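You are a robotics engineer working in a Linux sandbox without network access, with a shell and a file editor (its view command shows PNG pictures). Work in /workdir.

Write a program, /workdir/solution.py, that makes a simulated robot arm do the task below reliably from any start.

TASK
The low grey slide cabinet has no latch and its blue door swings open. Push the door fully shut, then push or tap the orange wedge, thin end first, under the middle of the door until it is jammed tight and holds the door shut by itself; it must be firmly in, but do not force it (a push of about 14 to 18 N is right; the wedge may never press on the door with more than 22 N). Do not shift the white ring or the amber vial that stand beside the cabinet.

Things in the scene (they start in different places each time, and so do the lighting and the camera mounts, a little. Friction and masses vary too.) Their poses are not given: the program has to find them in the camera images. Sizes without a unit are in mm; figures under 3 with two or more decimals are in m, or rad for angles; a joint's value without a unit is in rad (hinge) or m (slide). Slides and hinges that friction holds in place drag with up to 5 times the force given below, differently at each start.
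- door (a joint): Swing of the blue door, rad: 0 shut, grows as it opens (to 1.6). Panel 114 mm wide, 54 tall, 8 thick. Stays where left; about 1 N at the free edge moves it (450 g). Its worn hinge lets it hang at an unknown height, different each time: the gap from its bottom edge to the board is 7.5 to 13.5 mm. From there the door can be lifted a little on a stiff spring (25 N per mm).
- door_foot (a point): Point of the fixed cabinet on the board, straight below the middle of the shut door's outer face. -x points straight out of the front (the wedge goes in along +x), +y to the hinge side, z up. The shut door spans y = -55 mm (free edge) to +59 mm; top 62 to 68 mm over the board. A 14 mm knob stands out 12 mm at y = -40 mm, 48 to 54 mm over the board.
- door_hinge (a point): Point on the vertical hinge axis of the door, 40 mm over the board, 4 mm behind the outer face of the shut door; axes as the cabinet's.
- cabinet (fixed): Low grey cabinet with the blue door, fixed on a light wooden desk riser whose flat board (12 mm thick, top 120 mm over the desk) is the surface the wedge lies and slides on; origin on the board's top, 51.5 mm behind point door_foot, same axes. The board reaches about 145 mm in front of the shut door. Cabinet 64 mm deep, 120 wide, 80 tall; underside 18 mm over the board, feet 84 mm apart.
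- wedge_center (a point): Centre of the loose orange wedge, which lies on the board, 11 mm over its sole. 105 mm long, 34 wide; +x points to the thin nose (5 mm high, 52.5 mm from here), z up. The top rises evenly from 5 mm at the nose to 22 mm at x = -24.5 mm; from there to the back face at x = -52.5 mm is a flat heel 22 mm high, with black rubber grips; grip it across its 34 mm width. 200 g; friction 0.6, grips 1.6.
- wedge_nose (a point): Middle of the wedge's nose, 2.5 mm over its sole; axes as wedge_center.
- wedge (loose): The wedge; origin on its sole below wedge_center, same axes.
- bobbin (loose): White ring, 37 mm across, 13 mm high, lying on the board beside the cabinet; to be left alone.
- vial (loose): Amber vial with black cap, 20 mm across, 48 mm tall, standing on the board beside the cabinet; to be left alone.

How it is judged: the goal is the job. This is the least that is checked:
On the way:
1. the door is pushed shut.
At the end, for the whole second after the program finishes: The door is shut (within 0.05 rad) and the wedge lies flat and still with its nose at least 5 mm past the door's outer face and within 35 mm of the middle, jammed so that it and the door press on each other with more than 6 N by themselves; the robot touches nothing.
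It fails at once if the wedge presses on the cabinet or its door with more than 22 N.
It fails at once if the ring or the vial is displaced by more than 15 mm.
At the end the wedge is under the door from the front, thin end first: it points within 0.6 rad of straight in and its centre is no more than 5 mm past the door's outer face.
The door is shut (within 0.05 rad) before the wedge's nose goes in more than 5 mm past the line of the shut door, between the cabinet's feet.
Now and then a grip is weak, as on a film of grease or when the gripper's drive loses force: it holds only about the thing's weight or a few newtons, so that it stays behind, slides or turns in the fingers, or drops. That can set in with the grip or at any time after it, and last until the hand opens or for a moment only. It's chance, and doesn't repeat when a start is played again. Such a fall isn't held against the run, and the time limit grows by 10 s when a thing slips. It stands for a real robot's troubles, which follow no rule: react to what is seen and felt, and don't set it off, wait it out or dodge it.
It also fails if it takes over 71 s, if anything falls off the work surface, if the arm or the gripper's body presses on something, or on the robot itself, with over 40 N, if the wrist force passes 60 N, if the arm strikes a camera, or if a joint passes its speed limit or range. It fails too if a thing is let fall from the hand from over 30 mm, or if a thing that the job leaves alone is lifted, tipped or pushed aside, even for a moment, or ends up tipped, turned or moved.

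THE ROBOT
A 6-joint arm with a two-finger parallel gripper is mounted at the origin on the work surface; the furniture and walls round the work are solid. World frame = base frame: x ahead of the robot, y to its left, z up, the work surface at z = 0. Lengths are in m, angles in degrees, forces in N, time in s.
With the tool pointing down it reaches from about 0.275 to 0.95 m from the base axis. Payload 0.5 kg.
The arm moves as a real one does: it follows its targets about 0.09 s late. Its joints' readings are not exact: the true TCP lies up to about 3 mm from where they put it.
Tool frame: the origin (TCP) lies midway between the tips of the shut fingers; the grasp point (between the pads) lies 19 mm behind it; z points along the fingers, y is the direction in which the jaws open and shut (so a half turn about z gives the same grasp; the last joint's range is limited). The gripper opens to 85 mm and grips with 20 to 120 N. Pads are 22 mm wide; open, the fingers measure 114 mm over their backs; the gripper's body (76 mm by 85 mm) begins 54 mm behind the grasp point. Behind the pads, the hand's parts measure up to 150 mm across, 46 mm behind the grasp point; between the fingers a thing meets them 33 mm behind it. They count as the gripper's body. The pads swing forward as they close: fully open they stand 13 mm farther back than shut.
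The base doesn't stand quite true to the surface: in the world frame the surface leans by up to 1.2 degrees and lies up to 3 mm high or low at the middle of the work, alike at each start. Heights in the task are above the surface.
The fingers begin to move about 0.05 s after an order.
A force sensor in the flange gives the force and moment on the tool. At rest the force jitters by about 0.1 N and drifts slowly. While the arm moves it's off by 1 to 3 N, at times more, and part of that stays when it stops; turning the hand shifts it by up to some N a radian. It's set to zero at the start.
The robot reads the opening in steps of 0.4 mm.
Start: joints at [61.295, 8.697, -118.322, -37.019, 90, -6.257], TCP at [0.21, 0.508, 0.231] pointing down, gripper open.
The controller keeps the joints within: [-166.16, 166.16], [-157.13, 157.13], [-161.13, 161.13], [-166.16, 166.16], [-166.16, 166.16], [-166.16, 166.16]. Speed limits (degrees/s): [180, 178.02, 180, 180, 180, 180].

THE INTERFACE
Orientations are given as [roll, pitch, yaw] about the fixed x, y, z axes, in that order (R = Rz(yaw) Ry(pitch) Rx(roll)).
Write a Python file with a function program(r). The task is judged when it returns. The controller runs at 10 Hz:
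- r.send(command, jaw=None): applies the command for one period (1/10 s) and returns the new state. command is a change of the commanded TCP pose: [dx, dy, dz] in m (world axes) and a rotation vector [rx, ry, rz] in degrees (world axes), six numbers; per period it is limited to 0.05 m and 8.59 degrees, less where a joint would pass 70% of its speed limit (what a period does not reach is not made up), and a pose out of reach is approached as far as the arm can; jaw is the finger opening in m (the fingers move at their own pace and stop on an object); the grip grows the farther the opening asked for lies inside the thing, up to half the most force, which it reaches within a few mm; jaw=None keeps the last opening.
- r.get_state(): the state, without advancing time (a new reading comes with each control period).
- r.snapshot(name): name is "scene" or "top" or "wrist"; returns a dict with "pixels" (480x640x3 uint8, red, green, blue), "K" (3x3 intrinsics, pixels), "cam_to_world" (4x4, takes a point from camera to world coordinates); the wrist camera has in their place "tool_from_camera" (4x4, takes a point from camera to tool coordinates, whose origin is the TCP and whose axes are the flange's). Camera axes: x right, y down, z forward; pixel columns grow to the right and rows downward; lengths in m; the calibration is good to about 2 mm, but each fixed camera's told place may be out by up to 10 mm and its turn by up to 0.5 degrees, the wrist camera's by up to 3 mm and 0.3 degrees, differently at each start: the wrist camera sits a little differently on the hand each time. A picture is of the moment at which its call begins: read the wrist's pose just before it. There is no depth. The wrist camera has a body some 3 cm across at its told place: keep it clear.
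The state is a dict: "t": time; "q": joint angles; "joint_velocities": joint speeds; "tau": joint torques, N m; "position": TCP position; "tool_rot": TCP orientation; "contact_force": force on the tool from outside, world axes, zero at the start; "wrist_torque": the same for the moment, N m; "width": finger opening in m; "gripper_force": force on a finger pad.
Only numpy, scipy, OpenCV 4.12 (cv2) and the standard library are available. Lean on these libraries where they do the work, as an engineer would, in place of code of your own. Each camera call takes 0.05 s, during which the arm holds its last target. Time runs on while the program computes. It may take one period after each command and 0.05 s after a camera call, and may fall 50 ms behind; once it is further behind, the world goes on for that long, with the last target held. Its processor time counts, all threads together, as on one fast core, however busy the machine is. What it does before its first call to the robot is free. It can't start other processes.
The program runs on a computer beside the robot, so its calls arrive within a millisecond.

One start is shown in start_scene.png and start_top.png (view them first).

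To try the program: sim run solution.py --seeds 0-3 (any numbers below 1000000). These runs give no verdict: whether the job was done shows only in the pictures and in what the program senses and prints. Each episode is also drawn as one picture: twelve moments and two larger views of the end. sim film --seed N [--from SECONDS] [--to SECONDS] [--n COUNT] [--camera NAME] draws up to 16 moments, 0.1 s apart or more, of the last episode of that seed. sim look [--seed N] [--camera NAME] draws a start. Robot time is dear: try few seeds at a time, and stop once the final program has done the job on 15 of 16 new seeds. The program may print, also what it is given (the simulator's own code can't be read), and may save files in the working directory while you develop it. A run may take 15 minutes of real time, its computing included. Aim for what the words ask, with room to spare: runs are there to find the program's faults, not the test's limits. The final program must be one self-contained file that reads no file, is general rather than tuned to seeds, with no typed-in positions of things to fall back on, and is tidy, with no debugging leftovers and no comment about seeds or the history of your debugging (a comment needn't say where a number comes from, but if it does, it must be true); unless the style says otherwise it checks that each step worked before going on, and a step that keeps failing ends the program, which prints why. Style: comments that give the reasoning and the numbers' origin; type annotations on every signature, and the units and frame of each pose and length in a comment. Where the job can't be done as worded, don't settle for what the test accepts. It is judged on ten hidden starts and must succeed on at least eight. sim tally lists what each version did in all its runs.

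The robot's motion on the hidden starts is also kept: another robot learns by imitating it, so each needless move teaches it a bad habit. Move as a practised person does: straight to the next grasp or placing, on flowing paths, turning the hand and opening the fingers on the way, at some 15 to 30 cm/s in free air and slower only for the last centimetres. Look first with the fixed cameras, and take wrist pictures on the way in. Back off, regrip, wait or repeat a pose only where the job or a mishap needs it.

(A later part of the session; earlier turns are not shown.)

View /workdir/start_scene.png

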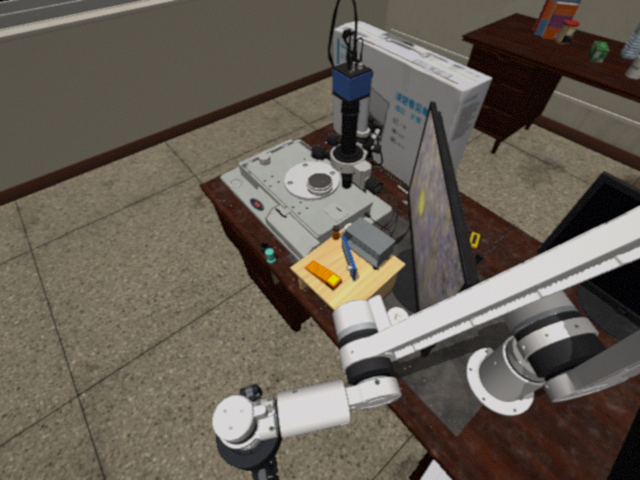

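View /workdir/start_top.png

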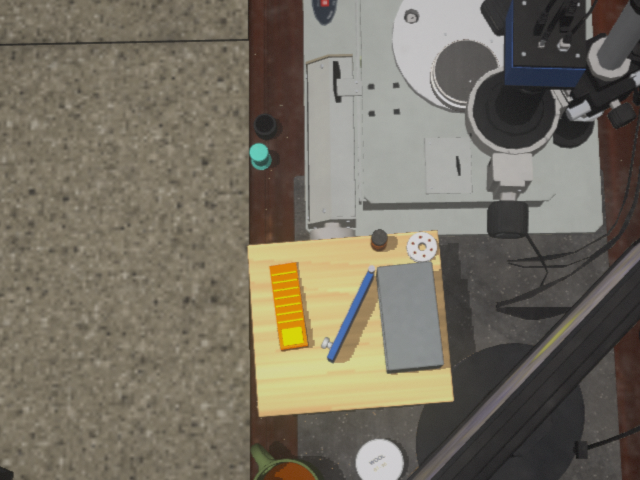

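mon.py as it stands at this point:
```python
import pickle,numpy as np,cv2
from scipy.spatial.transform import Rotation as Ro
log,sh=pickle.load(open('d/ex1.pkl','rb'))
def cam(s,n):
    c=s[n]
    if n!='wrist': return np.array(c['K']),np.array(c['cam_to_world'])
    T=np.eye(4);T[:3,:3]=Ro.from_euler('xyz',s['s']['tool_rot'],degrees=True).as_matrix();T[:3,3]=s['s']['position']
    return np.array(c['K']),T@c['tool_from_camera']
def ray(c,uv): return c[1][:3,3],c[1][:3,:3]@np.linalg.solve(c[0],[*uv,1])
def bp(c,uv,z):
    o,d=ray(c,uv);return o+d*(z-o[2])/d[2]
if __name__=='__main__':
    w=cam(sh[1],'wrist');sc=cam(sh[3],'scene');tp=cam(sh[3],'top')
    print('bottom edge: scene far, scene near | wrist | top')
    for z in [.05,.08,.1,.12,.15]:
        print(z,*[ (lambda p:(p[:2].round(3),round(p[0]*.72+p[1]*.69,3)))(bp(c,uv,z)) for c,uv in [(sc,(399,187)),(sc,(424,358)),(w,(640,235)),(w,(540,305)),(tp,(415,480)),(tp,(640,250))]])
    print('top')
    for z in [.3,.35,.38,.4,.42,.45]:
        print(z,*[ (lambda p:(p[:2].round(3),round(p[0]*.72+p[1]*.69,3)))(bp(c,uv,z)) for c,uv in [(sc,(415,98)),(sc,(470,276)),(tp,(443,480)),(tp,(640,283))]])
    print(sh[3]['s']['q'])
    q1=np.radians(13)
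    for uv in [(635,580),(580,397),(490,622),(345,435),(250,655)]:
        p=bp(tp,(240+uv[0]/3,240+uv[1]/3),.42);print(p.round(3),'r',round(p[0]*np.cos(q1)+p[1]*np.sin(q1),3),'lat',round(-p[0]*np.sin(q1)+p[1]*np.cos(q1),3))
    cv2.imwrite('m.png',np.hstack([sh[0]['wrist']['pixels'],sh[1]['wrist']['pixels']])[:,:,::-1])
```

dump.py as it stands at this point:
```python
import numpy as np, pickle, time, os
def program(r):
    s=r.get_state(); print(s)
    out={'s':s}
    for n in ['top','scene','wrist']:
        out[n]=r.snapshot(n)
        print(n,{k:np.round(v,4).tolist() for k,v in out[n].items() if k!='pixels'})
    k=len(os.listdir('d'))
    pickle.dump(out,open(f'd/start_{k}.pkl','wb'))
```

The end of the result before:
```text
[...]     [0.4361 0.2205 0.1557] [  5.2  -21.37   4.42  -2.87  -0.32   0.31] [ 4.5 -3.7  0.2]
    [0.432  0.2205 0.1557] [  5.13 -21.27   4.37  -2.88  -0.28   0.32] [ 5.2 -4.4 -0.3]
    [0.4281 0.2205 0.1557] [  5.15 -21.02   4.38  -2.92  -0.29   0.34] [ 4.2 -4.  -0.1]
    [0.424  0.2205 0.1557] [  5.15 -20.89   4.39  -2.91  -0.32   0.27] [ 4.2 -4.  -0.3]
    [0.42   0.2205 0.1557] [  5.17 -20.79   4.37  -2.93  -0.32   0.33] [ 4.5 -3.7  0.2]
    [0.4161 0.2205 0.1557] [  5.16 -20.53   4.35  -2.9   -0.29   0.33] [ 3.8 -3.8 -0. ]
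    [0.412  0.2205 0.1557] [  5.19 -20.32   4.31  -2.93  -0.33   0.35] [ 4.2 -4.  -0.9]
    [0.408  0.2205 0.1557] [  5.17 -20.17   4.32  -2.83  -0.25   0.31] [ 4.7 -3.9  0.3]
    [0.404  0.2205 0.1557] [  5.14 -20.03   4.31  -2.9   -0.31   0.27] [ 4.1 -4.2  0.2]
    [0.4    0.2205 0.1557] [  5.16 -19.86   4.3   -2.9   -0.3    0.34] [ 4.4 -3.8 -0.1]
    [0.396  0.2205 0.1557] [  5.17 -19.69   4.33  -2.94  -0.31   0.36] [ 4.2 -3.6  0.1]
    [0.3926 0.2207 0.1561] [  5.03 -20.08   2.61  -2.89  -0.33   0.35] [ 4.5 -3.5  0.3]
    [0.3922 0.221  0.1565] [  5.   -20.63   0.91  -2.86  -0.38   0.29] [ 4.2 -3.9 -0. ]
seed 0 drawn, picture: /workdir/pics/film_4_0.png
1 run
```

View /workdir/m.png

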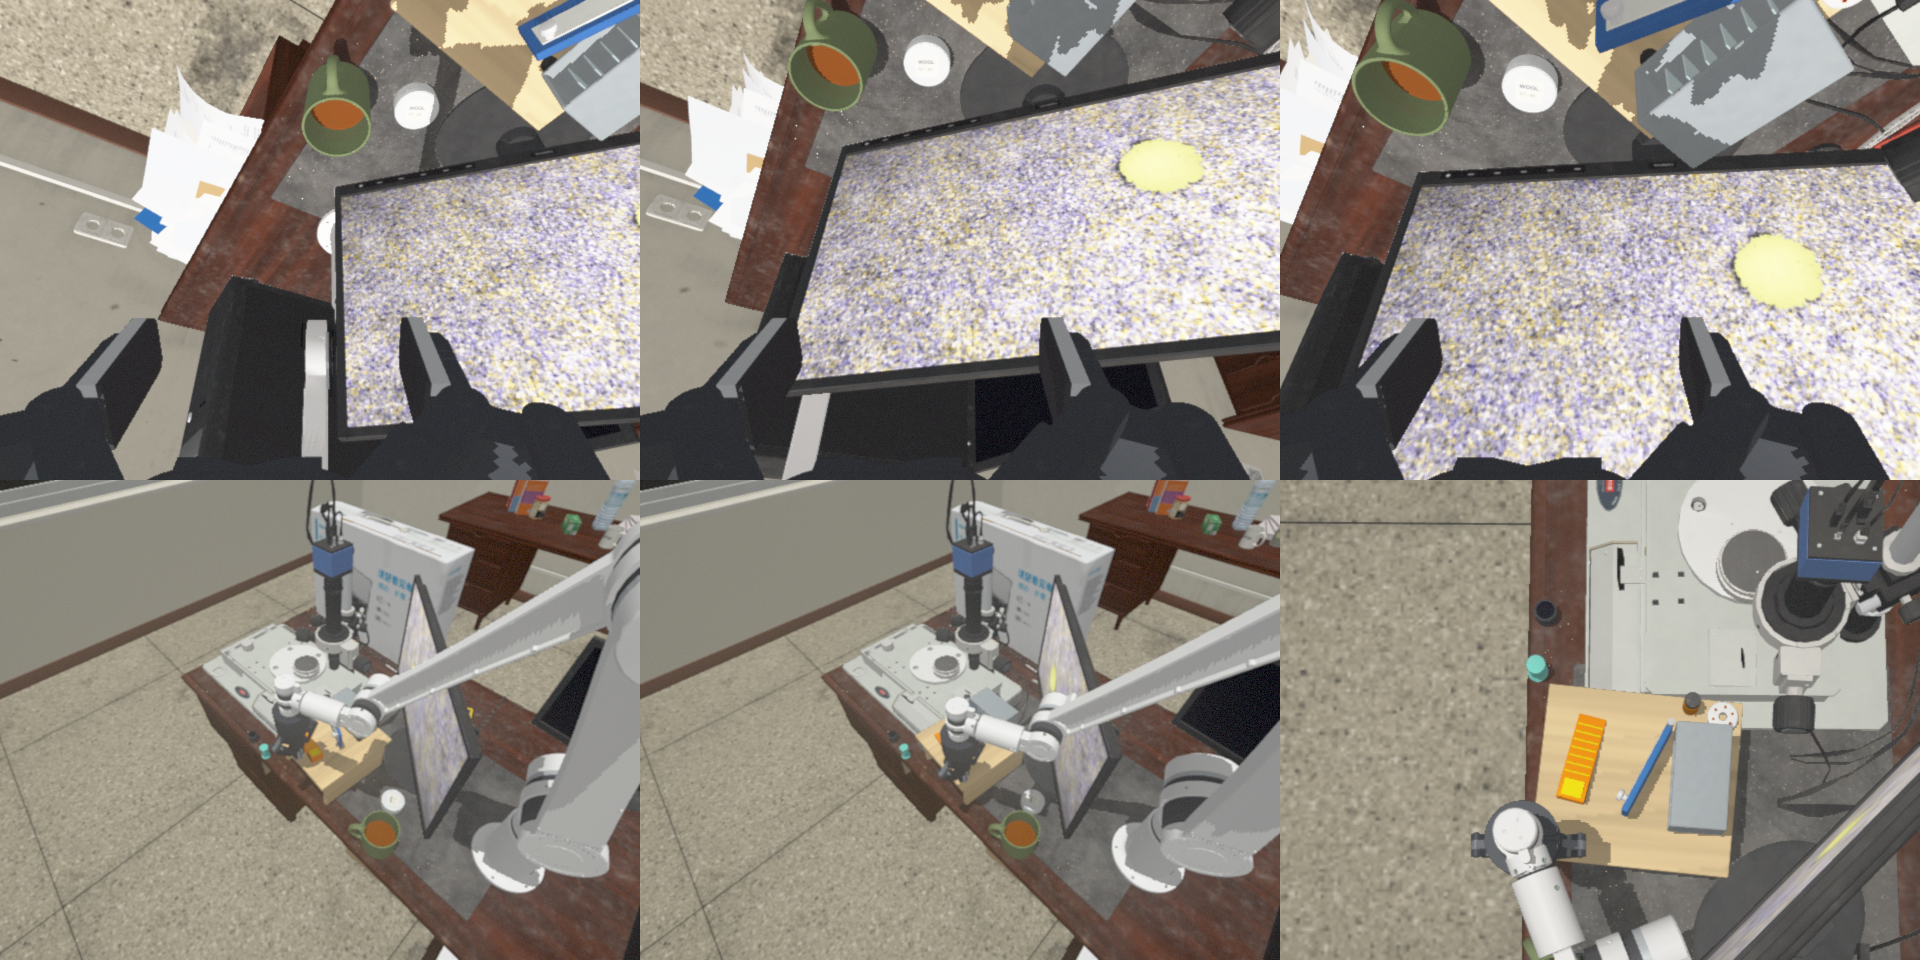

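```bash
cd /workdir; cat > mon2.py <<'E'
from mon import *
log,sh=pickle.load(open('d/ex2.pkl','rb'))
def tri(L):
    A=np.zeros((3,3));b=np.zeros(3)
    for c,uv in L:
        o,d=ray(c,uv);d/=np.linalg.norm(d);M=np.eye(3)-np.outer(d,d);A+=M;b+=M@o
    return np.linalg.solve(A,b)
w=[cam(s,'wrist') for s in sh];sc=cam(sh[0],'scene')
print(tri([(w[0],(336,188)),(w[1],(202,147)),(w[2],(138,172))]))
print('screen top corner',tri([(w[0],(347,426)),(w[1],(155,380))]))
print('top corner',tri([(w[0],(337,437)),(sc,(469,277))]))
for uv in [(170,388),(300,376),(500,356),(635,343)]:
    print([ (bp(w[1],uv,z).round(3).tolist()) for z in (.38,.4,.42)])
for uv in [(340,436),(380,434),(630,420)]:
    print([ (bp(w[0],uv,z).round(3).tolist()) for z in (.38,.4,.42)])
print(sh[-1]['s']['q'])
E
python3 mon2.py
```

```text
[0.15509422 0.14688706 0.10764506]
screen top corner [0.13089161 0.1237951  0.40867486]
top corner [0.14666904 0.14518344 0.42676595]
[[0.042, 0.094, 0.38], [0.098, 0.104, 0.4], [0.155, 0.113, 0.42]]
[[0.145, -0.016, 0.38], [0.189, 0.006, 0.4], [0.234, 0.028, 0.42]]
[[0.285, -0.161, 0.38], [0.313, -0.122, 0.4], [0.342, -0.083, 0.42]]
[[0.366, -0.247, 0.38], [0.385, -0.198, 0.4], [0.405, -0.149, 0.42]]
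[[0.001, 0.052, 0.38], [0.065, 0.092, 0.4], [0.129, 0.131, 0.42]]
[[0.034, 0.013, 0.38], [0.094, 0.058, 0.4], [0.154, 0.102, 0.42]]
[[0.226, -0.206, 0.38], [0.261, -0.133, 0.4], [0.296, -0.06, 0.42]]
[  21.76405166    5.56517244 -136.93072914  -52.71110503   89.95254971
   21.76078374]
```

```bash
cd /workdir; cat > clr.py <<'E'
import numpy as np
from scipy.spatial.transform import Rotation as Ro
d1,L2,L3,d4,d5,d6=.25958,.43674,.40965,.05983,.1536,.21335
def clear(p,zt=(0,0,-1)):
    zt=np.array(zt,float);W=np.array(p)-d6*zt
    q1=np.arctan2(W[1],W[0])-np.arcsin(d4/np.hypot(*W[:2]))
    er=np.array([np.cos(q1),np.sin(q1),0]);el=np.array([-np.sin(q1),np.cos(q1),0])
    a=np.cross(zt,el);a/=np.linalg.norm(a)
    if a@er<0:a=-a
    M=W-d5*a;r,z=M@er,M[2]-d1
    D=np.hypot(r,z);t2=np.arctan2(r,z)-np.arccos((L2**2+D*D-L3**2)/(2*L2*D))
    E=np.array([L2*np.sin(t2),L2*np.cos(t2)]);u=(E-[r,z])/L3
    n=np.array([.72,.69,0]);rm=(.205+.004*(el@n))/(er@n)
    v=np.array([rm-r,.425-d1-z]);df=u[0]*v[1]-u[1]*v[0]
    s=((r-.03)*er-.049*el)@n
    return np.array([df,s])
c0=clear([.393,.2205,.1557])
if __name__=='__main__':
  print(c0)
  for z in (.125,.135,.17):
    print('z',z,'   x=',np.arange(.42,.53,.02).round(2))
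    for y in np.arange(.21,.08,-.02):
        print(round(y,2),*[ '%4d/%3d'%tuple((clear([x,y,z])-c0)*1000) for x in np.arange(.42,.53,.02)])
E
python3 clr.py
cat > dump.py <<'E'
import numpy as np, pickle, time, os
def program(r):
    out={'s':r.get_state()}
    for n in ['top','scene']:
        out[n]=r.snapshot(n)
    k=len([f for f in os.listdir('d') if f.startswith('start')])
    pickle.dump(out,open(f'd/start_{k}_{os.urandom(2).hex()}.pkl','wb'))
E
```

```text
[0.02112455 0.22462259]
z 0.125    x= [0.42 0.44 0.46 0.48 0.5  0.52]
0.21    4/ 11   16/ 25   28/ 39   40/ 53   51/ 67   62/ 82
0.19   -6/ -3    6/ 10   19/ 25   31/ 39   42/ 53   54/ 68
0.17  -17/-17   -3/ -3    9/ 11   21/ 25   33/ 39   45/ 54
0.15  -28/-31  -14/-17   -1/ -2   12/ 11   24/ 26   36/ 40
0.13  -39/-44  -25/-30  -11/-15    2/ -1   15/ 13   27/ 27
0.11  -51/-57  -36/-43  -22/-28   -8/-14    5/  0   18/ 14
0.09  -63/-70  -48/-55  -33/-41  -18/-26   -4/-12    8/  2
z 0.135    x= [0.42 0.44 0.46 0.48 0.5  0.52]
0.21    6/ 11   18/ 25   30/ 39   42/ 53   53/ 67   64/ 82
0.19   -4/ -3    8/ 10   20/ 25   32/ 39   44/ 53   55/ 68
0.17  -15/-17   -2/ -3   10/ 11   23/ 25   35/ 39   47/ 54
0.15  -26/-31  -12/-17    0/ -2   13/ 11   26/ 26   38/ 40
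0.13  -37/-44  -23/-30   -9/-15    4/ -1   17/ 13   29/ 27
0.11  -49/-57  -34/-43  -20/-28   -6/-14    7/  0   20/ 14
0.09  -61/-70  -46/-55  -31/-41  -16/-26   -2/-12   11/  2
z 0.17    x= [0.42 0.44 0.46 0.48 0.5  0.52]
0.21   15/ 11   27/ 25   39/ 39   50/ 53   61/ 67   72/ 82
0.19    5/ -3   18/ 10   30/ 25   41/ 39   53/ 53   64/ 68
0.17   -4/-17    8/ -3   20/ 11   33/ 25   44/ 39   56/ 54
0.15  -14/-31   -1/-17   11/ -2   24/ 11   36/ 26   48/ 40
0.13  -25/-44  -11/-30    1/-15   14/ -1   27/ 13   39/ 27
0.11  -35/-57  -21/-43   -8/-28    5/-14   18/  0   31/ 14
0.09  -47/-70  -32/-55  -18/-41   -4/-26    9/-12   22/  2
```

```bash
cd /workdir; rm d/start_*; sim run dump.py --seeds 0-23 | grep -v -e peaks -e picture | tail -3; ls -t d | head -30;  python3 -c "
import pickle,cv2,numpy as np,glob
fs=sorted(glob.glob('d/start_*'),key=lambda f:int(f.split('_')[1]))
ims=[pickle.load(open(f,'rb'))['top']['pixels'][170:470,200:520,::-1] for f in fs]
cv2.imwrite('m.png',np.vstack([np.hstack(ims[i:i+6]) for i in range(0,24,6)]))"
```

View /workdir/m.png

```text
seed 22: ran (1.4 s)
seed 23: ran (1.4 s)
24 run
start_23_f034.pkl
start_22_ce9b.pkl
start_21_0260.pkl
start_20_e0e0.pkl
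start_19_56fd.pkl
start_18_10f2.pkl
start_17_fa1f.pkl
start_16_1869.pkl
start_15_0069.pkl
start_14_cc8c.pkl
start_13_77ef.pkl
start_12_b1e8.pkl
start_11_2574.pkl
start_10_14b2.pkl
start_9_3a3c.pkl
start_8_cfc3.pkl
start_7_bbb8.pkl
start_6_892b.pkl
start_5_967c.pkl
start_4_bf0a.pkl
start_3_79c1.pkl
start_2_570c.pkl
start_1_2793.pkl
start_0_edf0.pkl
ex2.pkl
ex1.pkl
```

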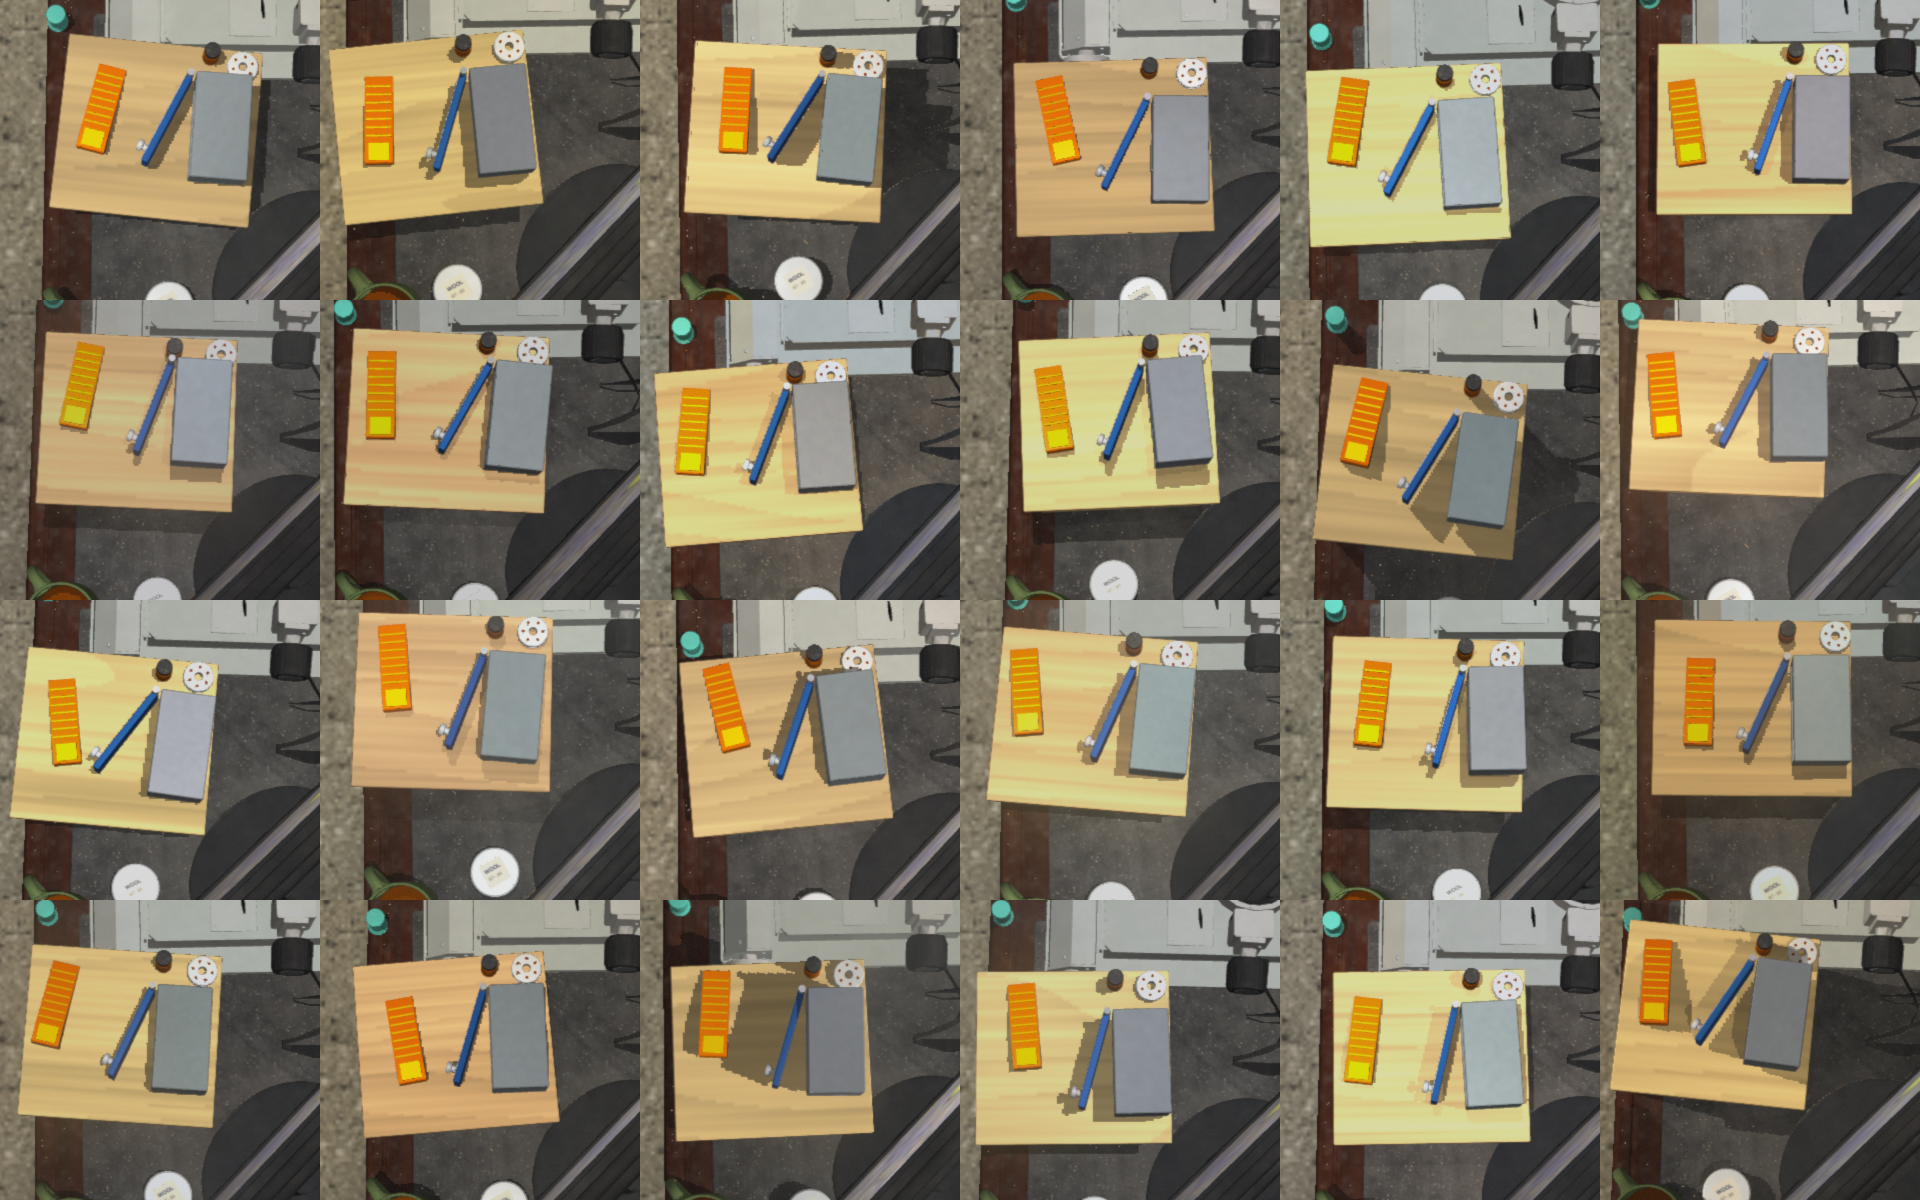

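```bash
cd /workdir; cat > hs.py <<'E'
import pickle,cv2,numpy as np,glob
fs=sorted(glob.glob('d/start_*'),key=lambda f:int(f.split('_')[1]))
ims=[pickle.load(open(fs[i],'rb'))['top']['pixels'][170:470,200:520] for i in (0,4,6,10,20,23)]
log,sh=pickle.load(open('d/ex1.pkl','rb'))
w=[cv2.resize(sh[i]['wrist']['pixels'],(480,360)) for i in (1,2,3,4)]
a=np.hstack(ims);b=np.hstack(w)
out=[]
for m in (a,b):
    h=cv2.cvtColor(m,cv2.COLOR_RGB2HSV)
    out+= [cv2.applyColorMap(h[...,1],cv2.COLORMAP_TURBO),cv2.applyColorMap(np.clip(h[...,0].astype(int)*6,0,255).astype(np.uint8),cv2.COLORMAP_TURBO)]
cv2.imwrite('m.png',np.vstack(out))
h=cv2.cvtColor(sh[3]['wrist']['pixels'],cv2.COLOR_RGB2HSV)
for n,(u,v) in dict(orange=(310,120),yel=(305,166),osh=(300,235),ysh=(275,275),board=(400,80),bsh=(380,230),blue=(540,200),bsh2=(440,330),label=(470,230),vial=(580,55)).items(): print(n,h[v,u],sh[3]['wrist']['pixels'][v,u])
for f in fs:
    p=pickle.load(open(f,'rb'))['top']['pixels'][200:420,230:470];h=cv2.cvtColor(p,cv2.COLOR_RGB2HSV)
    y=(h[...,0]>8)&(h[...,0]<40)&(h[...,2]>70)
    b=(h[...,0]>95)&(h[...,0]<125)&(h[...,1]>70)
    print(np.percentile(h[...,1][y],[30,60,85,93,97]),np.percentile(h[...,0][y&(h[...,1]>70)&(h[...,1]<150)],[5,95]),np.percentile(h[...,1][b],[30,60,85]),np.percentile(h[...,2][b],[10,60]))
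E
python3 hs.py
```

View /workdir/m.png

```text
orange [ 16 204 253] [253 161  51]
yel [ 17 205 253] [253 163  50]
osh [ 11 219 157] [157  72  22]
ysh [ 24 211 145] [145 121  25]
board [ 22  90 242] [242 219 157]
bsh [ 18 111 113] [113  94  64]
blue [108 192 181] [ 45  99 181]
bsh2 [109 185  80] [22 43 80]
label [ 30  14 151] [151 151 143]
vial [ 11 215 102] [102  47  16]
[ 93. 107. 109. 159. 244.] [18. 19.] [171. 181. 184.] [ 81.1 159. ]
[ 49. 117. 119. 218. 244.] [20. 22.] [170. 177. 179.] [102.  148.6]
[ 93. 106. 110. 153. 244.] [18. 24.] [166. 180. 184.] [ 56. 143.]
[ 61. 109. 110. 133. 244.] [17. 18.] [178. 186. 189.] [101. 166.]
[ 72.  85.  96. 219. 243.] [21. 31.] [181. 189. 191.] [ 70.8 192. ]
[ 81.  99. 115. 158. 243.] [17. 30.] [179. 187. 189.] [142. 199.]
[ 85. 100. 105. 129. 242.] [16. 23.] [127.  135.2 138. ] [120. 153.]
[ 94. 106. 113. 241. 243.] [16. 24.] [182. 188. 190.] [ 88. 162.]
[ 39.  99. 117. 138. 243.] [18. 29.] [175. 183. 185.] [ 70. 162.]
[ 77.    92.   105.   163.08 243.  ] [20. 30.] [179. 190. 192.] [ 70. 166.]
[ 61. 108. 110. 151. 243.] [18. 20.] [171. 182. 185.] [ 65. 148.]
[ 40. 104. 108. 121. 244.] [11. 22.] [131. 142. 152.] [125.1 180. ]
[ 53. 100. 109. 181. 244.] [20. 28.] [172.2 188.  191. ] [ 58. 165.]
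[ 32. 104. 106. 111. 244.] [16. 18.] [128. 140. 142.] [118.1 154. ]
[ 60. 106. 108. 122. 244.] [18. 19.] [174. 181. 183.] [ 93. 158.]
[ 56.  98. 108. 116. 243.] [13. 28.] [131. 141. 145.] [138. 176.]
[ 86.  98. 105. 148. 244.] [20. 28.] [182.8 192.  195. ] [136.6 189. ]
[114. 121. 123. 176. 243.] [12. 19.] [113.   120.   122.75] [103.5 126. ]
[100.  109.  111.  159.1 243. ] [14. 22.] [133.2 144.  154. ] [103.4 150. ]
[ 63. 117. 119. 134. 243.] [16. 18.] [170. 180. 183.] [ 65. 131.]
[ 31. 107. 110. 115. 243.] [19. 20.] [141. 157. 164.] [ 78. 131.]
[ 86.  95. 100. 202. 243.] [12. 27.] [152. 161. 163.] [129. 169.]
[ 74.   86.  105.  196.2 243. ] [19. 30.] [171. 185. 188.] [134. 166.]
[116. 119. 121. 242. 243.] [19. 21.] [164. 176. 180.] [ 65. 133.]
```

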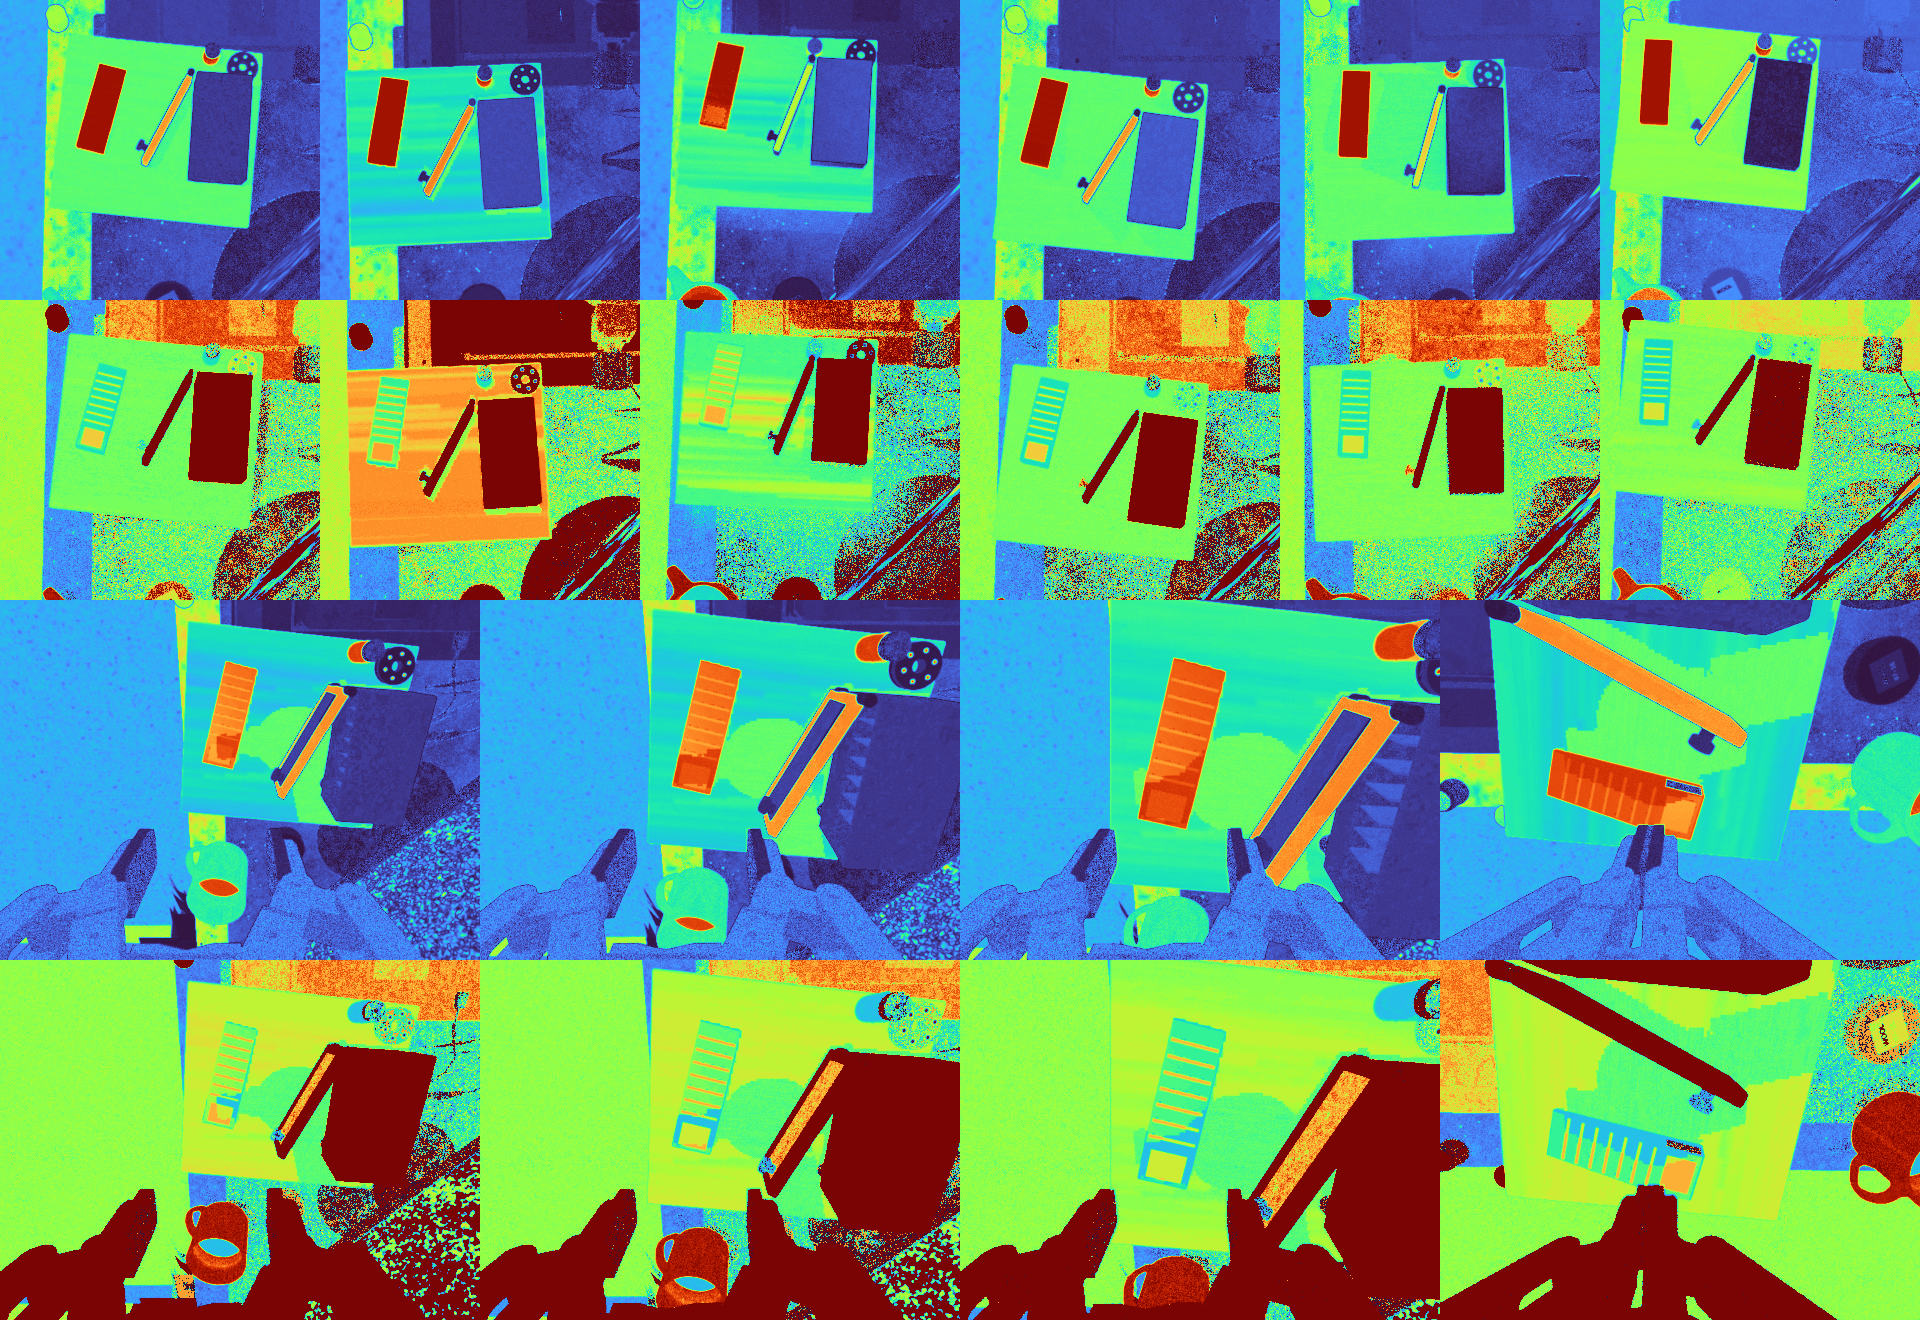

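```bash
cd /workdir; cat > per.py <<'E'
import numpy as np, cv2, itertools, pickle, glob, time
from scipy.optimize import least_squares
from scipy.spatial.transform import Rotation as Ro
BZ=.12
def box(x,y,z): return np.array(list(itertools.product(x,y,z)),float)
WEDGE=np.array([(x,y,z) for x,z in [(-.0525,0),(.0525,0),(.0525,.005),(-.0245,.022),(-.0525,.022)] for y in(-.017,.017)])
def rz(a): c,s=np.cos(a),np.sin(a);return np.array([[c,-s,0],[s,c,0],[0,0,1]])
class View:
    def __init__(s,shot,st=None):
        s.K=np.array(shot['K']);s.rgb=shot['pixels']
        if 'cam_to_world' in shot: s.T=np.array(shot['cam_to_world'])
        else:
            T=np.eye(4);T[:3,:3]=Ro.from_euler('xyz',st['tool_rot'],degrees=True).as_matrix();T[:3,3]=st['position'];s.T=T@shot['tool_from_camera']
        h,sa,v=cv2.split(cv2.cvtColor(s.rgb,cv2.COLOR_RGB2HSV));s.h=h
        warm=(h>=6)&(h<=36)&(v>50)
        s.orange=warm&(sa>160)
        s.wood=warm&(h>=11)&(sa<=160)&((sa>85)|(sa*(v/255)>60))
        s.blue=(h>98)&(h<122)&(sa>85)&(v>35)
        s.grey=(sa<60)&(v>55)
    def proj(s,P):
        c=(P-s.T[:3,3])@s.T[:3,:3]@s.K.T;return c[:,:2]/c[:,2:]
    def back(s,uv,z):
        d=np.c_[uv,np.ones(len(uv))]@np.linalg.inv(s.K).T@s.T[:3,:3].T;return s.T[:3,3]+d*((z-s.T[2,3])/d[:,2:])
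def dist(v,P,pts):
    h=cv2.convexHull(v.proj(P).astype(np.float32),returnPoints=False)[:,0];h=v.proj(P)[h]
    e=np.roll(h,-1,0)-h;n=np.c_[e[:,1],-e[:,0]]/np.linalg.norm(e,axis=1)[:,None]
    return (pts@n.T-(n*h).sum(1)).max(1)
def blobs(m,amin):
    cs,_=cv2.findContours(m.astype(np.uint8),cv2.RETR_EXTERNAL,cv2.CHAIN_APPROX_NONE)
    return [c[:,0] for c in cs if cv2.contourArea(c)>amin]
def near(m,c,k=5): return c[cv2.dilate(m.astype(np.uint8),np.ones((k,k),np.uint8))[c[:,1],c[:,0]]>0]
E
cat > t1.py <<'E'
from per import *
log,sh=pickle.load(open('d/ex1.pkl','rb'))
V=[View(s['wrist'],s['s']) for s in sh[1:]]
op=lambda m,k:cv2.morphologyEx(m.astype(np.uint8),cv2.MORPH_OPEN,np.ones((k,k),np.uint8))
W=lambda p:WEDGE@rz(p[2]).T+[p[0],p[1],p[3]]
pts=[near(op(v.wood,3),max(blobs(v.orange,300),key=len)) for v in V]
for v,p in zip(V,pts):
    t=time.time();f=least_squares(lambda q:dist(v,W(q),p)+.5,[.51,.17,-.25,.12],loss='cauchy',x_scale=[.01,.01,.1,.01]);print(f.x.round(4),np.median(abs(f.fun)).round(2),time.time()-t)
f=least_squares(lambda q:np.concatenate([dist(v,W(q),p)+.5 for v,p in zip(V[:3],pts)]),[.51,.17,-.25,.12],loss='cauchy',x_scale=[.01,.01,.1,.01]);print(f.x.round(4));wq=f.x
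# params: hinge x,y, yaw, angle, gap, cab dx, cab dy, length
D=lambda p:box((-.004,.004),(-p[7],0),(p[4],p[4]+.054))@rz(p[2]-p[3]).T+[p[0],p[1],wq[3]]
C=lambda p:box((p[5],p[5]+.064),(p[6]-.06,p[6]+.06),(.018,.08))@rz(p[2]).T+[p[0],p[1],wq[3]]
p0=[.545,.067,-1.67,.4,.01,.006,-.06,.114]
dp=[near(op(v.wood,3)|op(v.grey,3),max(blobs(v.blue,300),key=len),7) for v in V]
cp=[]
for v in V:
    g=op(v.grey,5);c=np.argwhere(g>cv2.erode(g,np.ones((3,3),np.uint8)))[:,::-1];c=near(op(v.wood,3),c,5);cp.append(c[abs(dist(v,C(p0),c))<15])
f=least_squares(lambda q:np.concatenate([np.r_[dist(v,D(q),a)+.5,dist(v,C(q),b)+.5] for v,a,b in zip(V[:3],dp,cp)]),p0,loss='cauchy',x_scale=[.01,.01,.1,.1,.01,.01,.01,.01]);print(f.x.round(4))
out=[]
for v,a,b,c in zip(V,pts,dp,cp):
    im=cv2.resize(v.rgb[:,:,::-1],None,fx=1.5,fy=1.5)
    for P in (W(wq),D(f.x),C(f.x)): cv2.polylines(im,[np.round(cv2.convexHull((v.proj(P)*1.5+.25).astype(np.float32))).astype(int)],True,(0,0,255),1)
    for p in np.vstack([a,b,c]): im[int(p[1]*1.5),int(p[0]*1.5)]=(0,255,0)
    out.append(im)
cv2.imwrite('m.png',np.vstack([np.hstack(out[:2]),np.hstack(out[2:])]))
E
python3 t1.py
```

View /workdir/m.png

```text
[ 0.5023  0.1685 -0.252   0.1207] 0.32 0.0333404541015625
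[ 0.5025  0.1682 -0.2511  0.1219] 0.34 0.04533815383911133
[ 0.5026  0.1681 -0.2519  0.1227] 0.33 0.051259517669677734
[ 0.5042  0.1724 -0.2455  0.1238] 0.43 0.026276826858520508
[ 0.5025  0.1682 -0.2518  0.1223]
[ 0.5295  0.0742 -1.6374  0.4236  0.0052  0.0153 -0.0538  0.0975]
```

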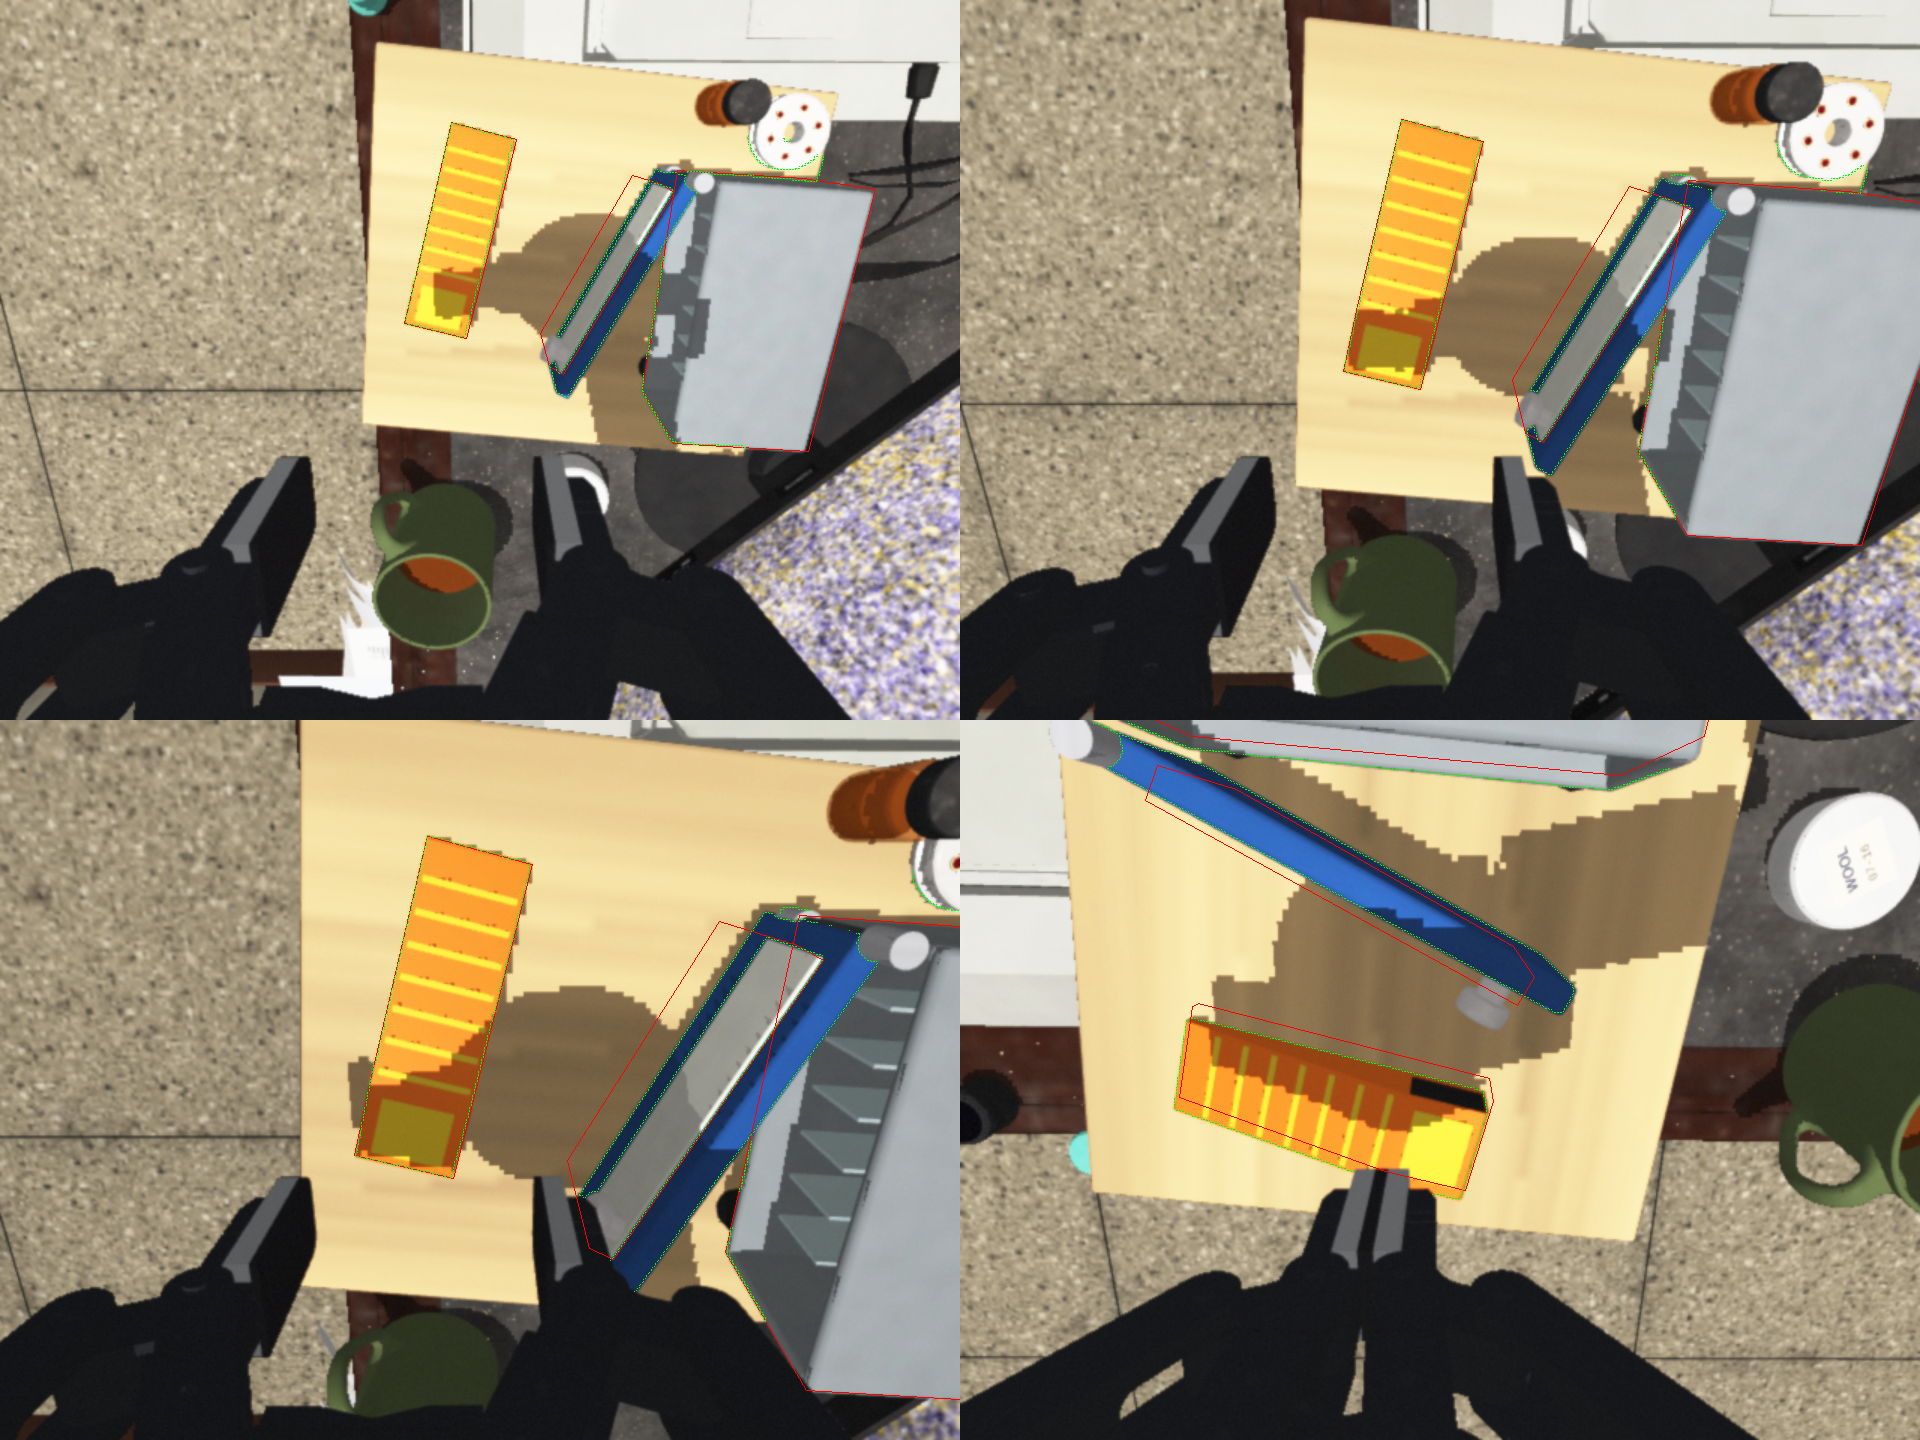

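```bash
cd /workdir; cat >> per.py <<'E'
def onhull(c,tol=1.5):
    h=cv2.convexHull(c)[:,0].astype(float);e=np.roll(h,-1,0)-h;n=np.c_[e[:,1],-e[:,0]]/np.linalg.norm(e,axis=1)[:,None]
    return c[(c@n.T-(n*h).sum(1)).max(1)>-tol]
E
sed -i 's/max(blobs(v.blue,300),key=len),7)/onhull(max(blobs(v.blue,300),key=len)),7)/; s/p0=\[.545,.067,-1.67/p0=[.535,.07,-1.64/' t1.py; python3 t1.py
```

View /workdir/m.png

```text
[ 0.5023  0.1685 -0.252   0.1207] 0.32 0.024053335189819336
[ 0.5025  0.1682 -0.2511  0.1219] 0.34 0.03327584266662598
[ 0.5026  0.1681 -0.2519  0.1227] 0.33 0.04097771644592285
[ 0.5042  0.1724 -0.2455  0.1238] 0.43 0.016954660415649414
[ 0.5025  0.1682 -0.2518  0.1223]
[ 0.5334  0.0641 -1.6394  0.4247  0.0134  0.0057 -0.0585  0.1125]
```

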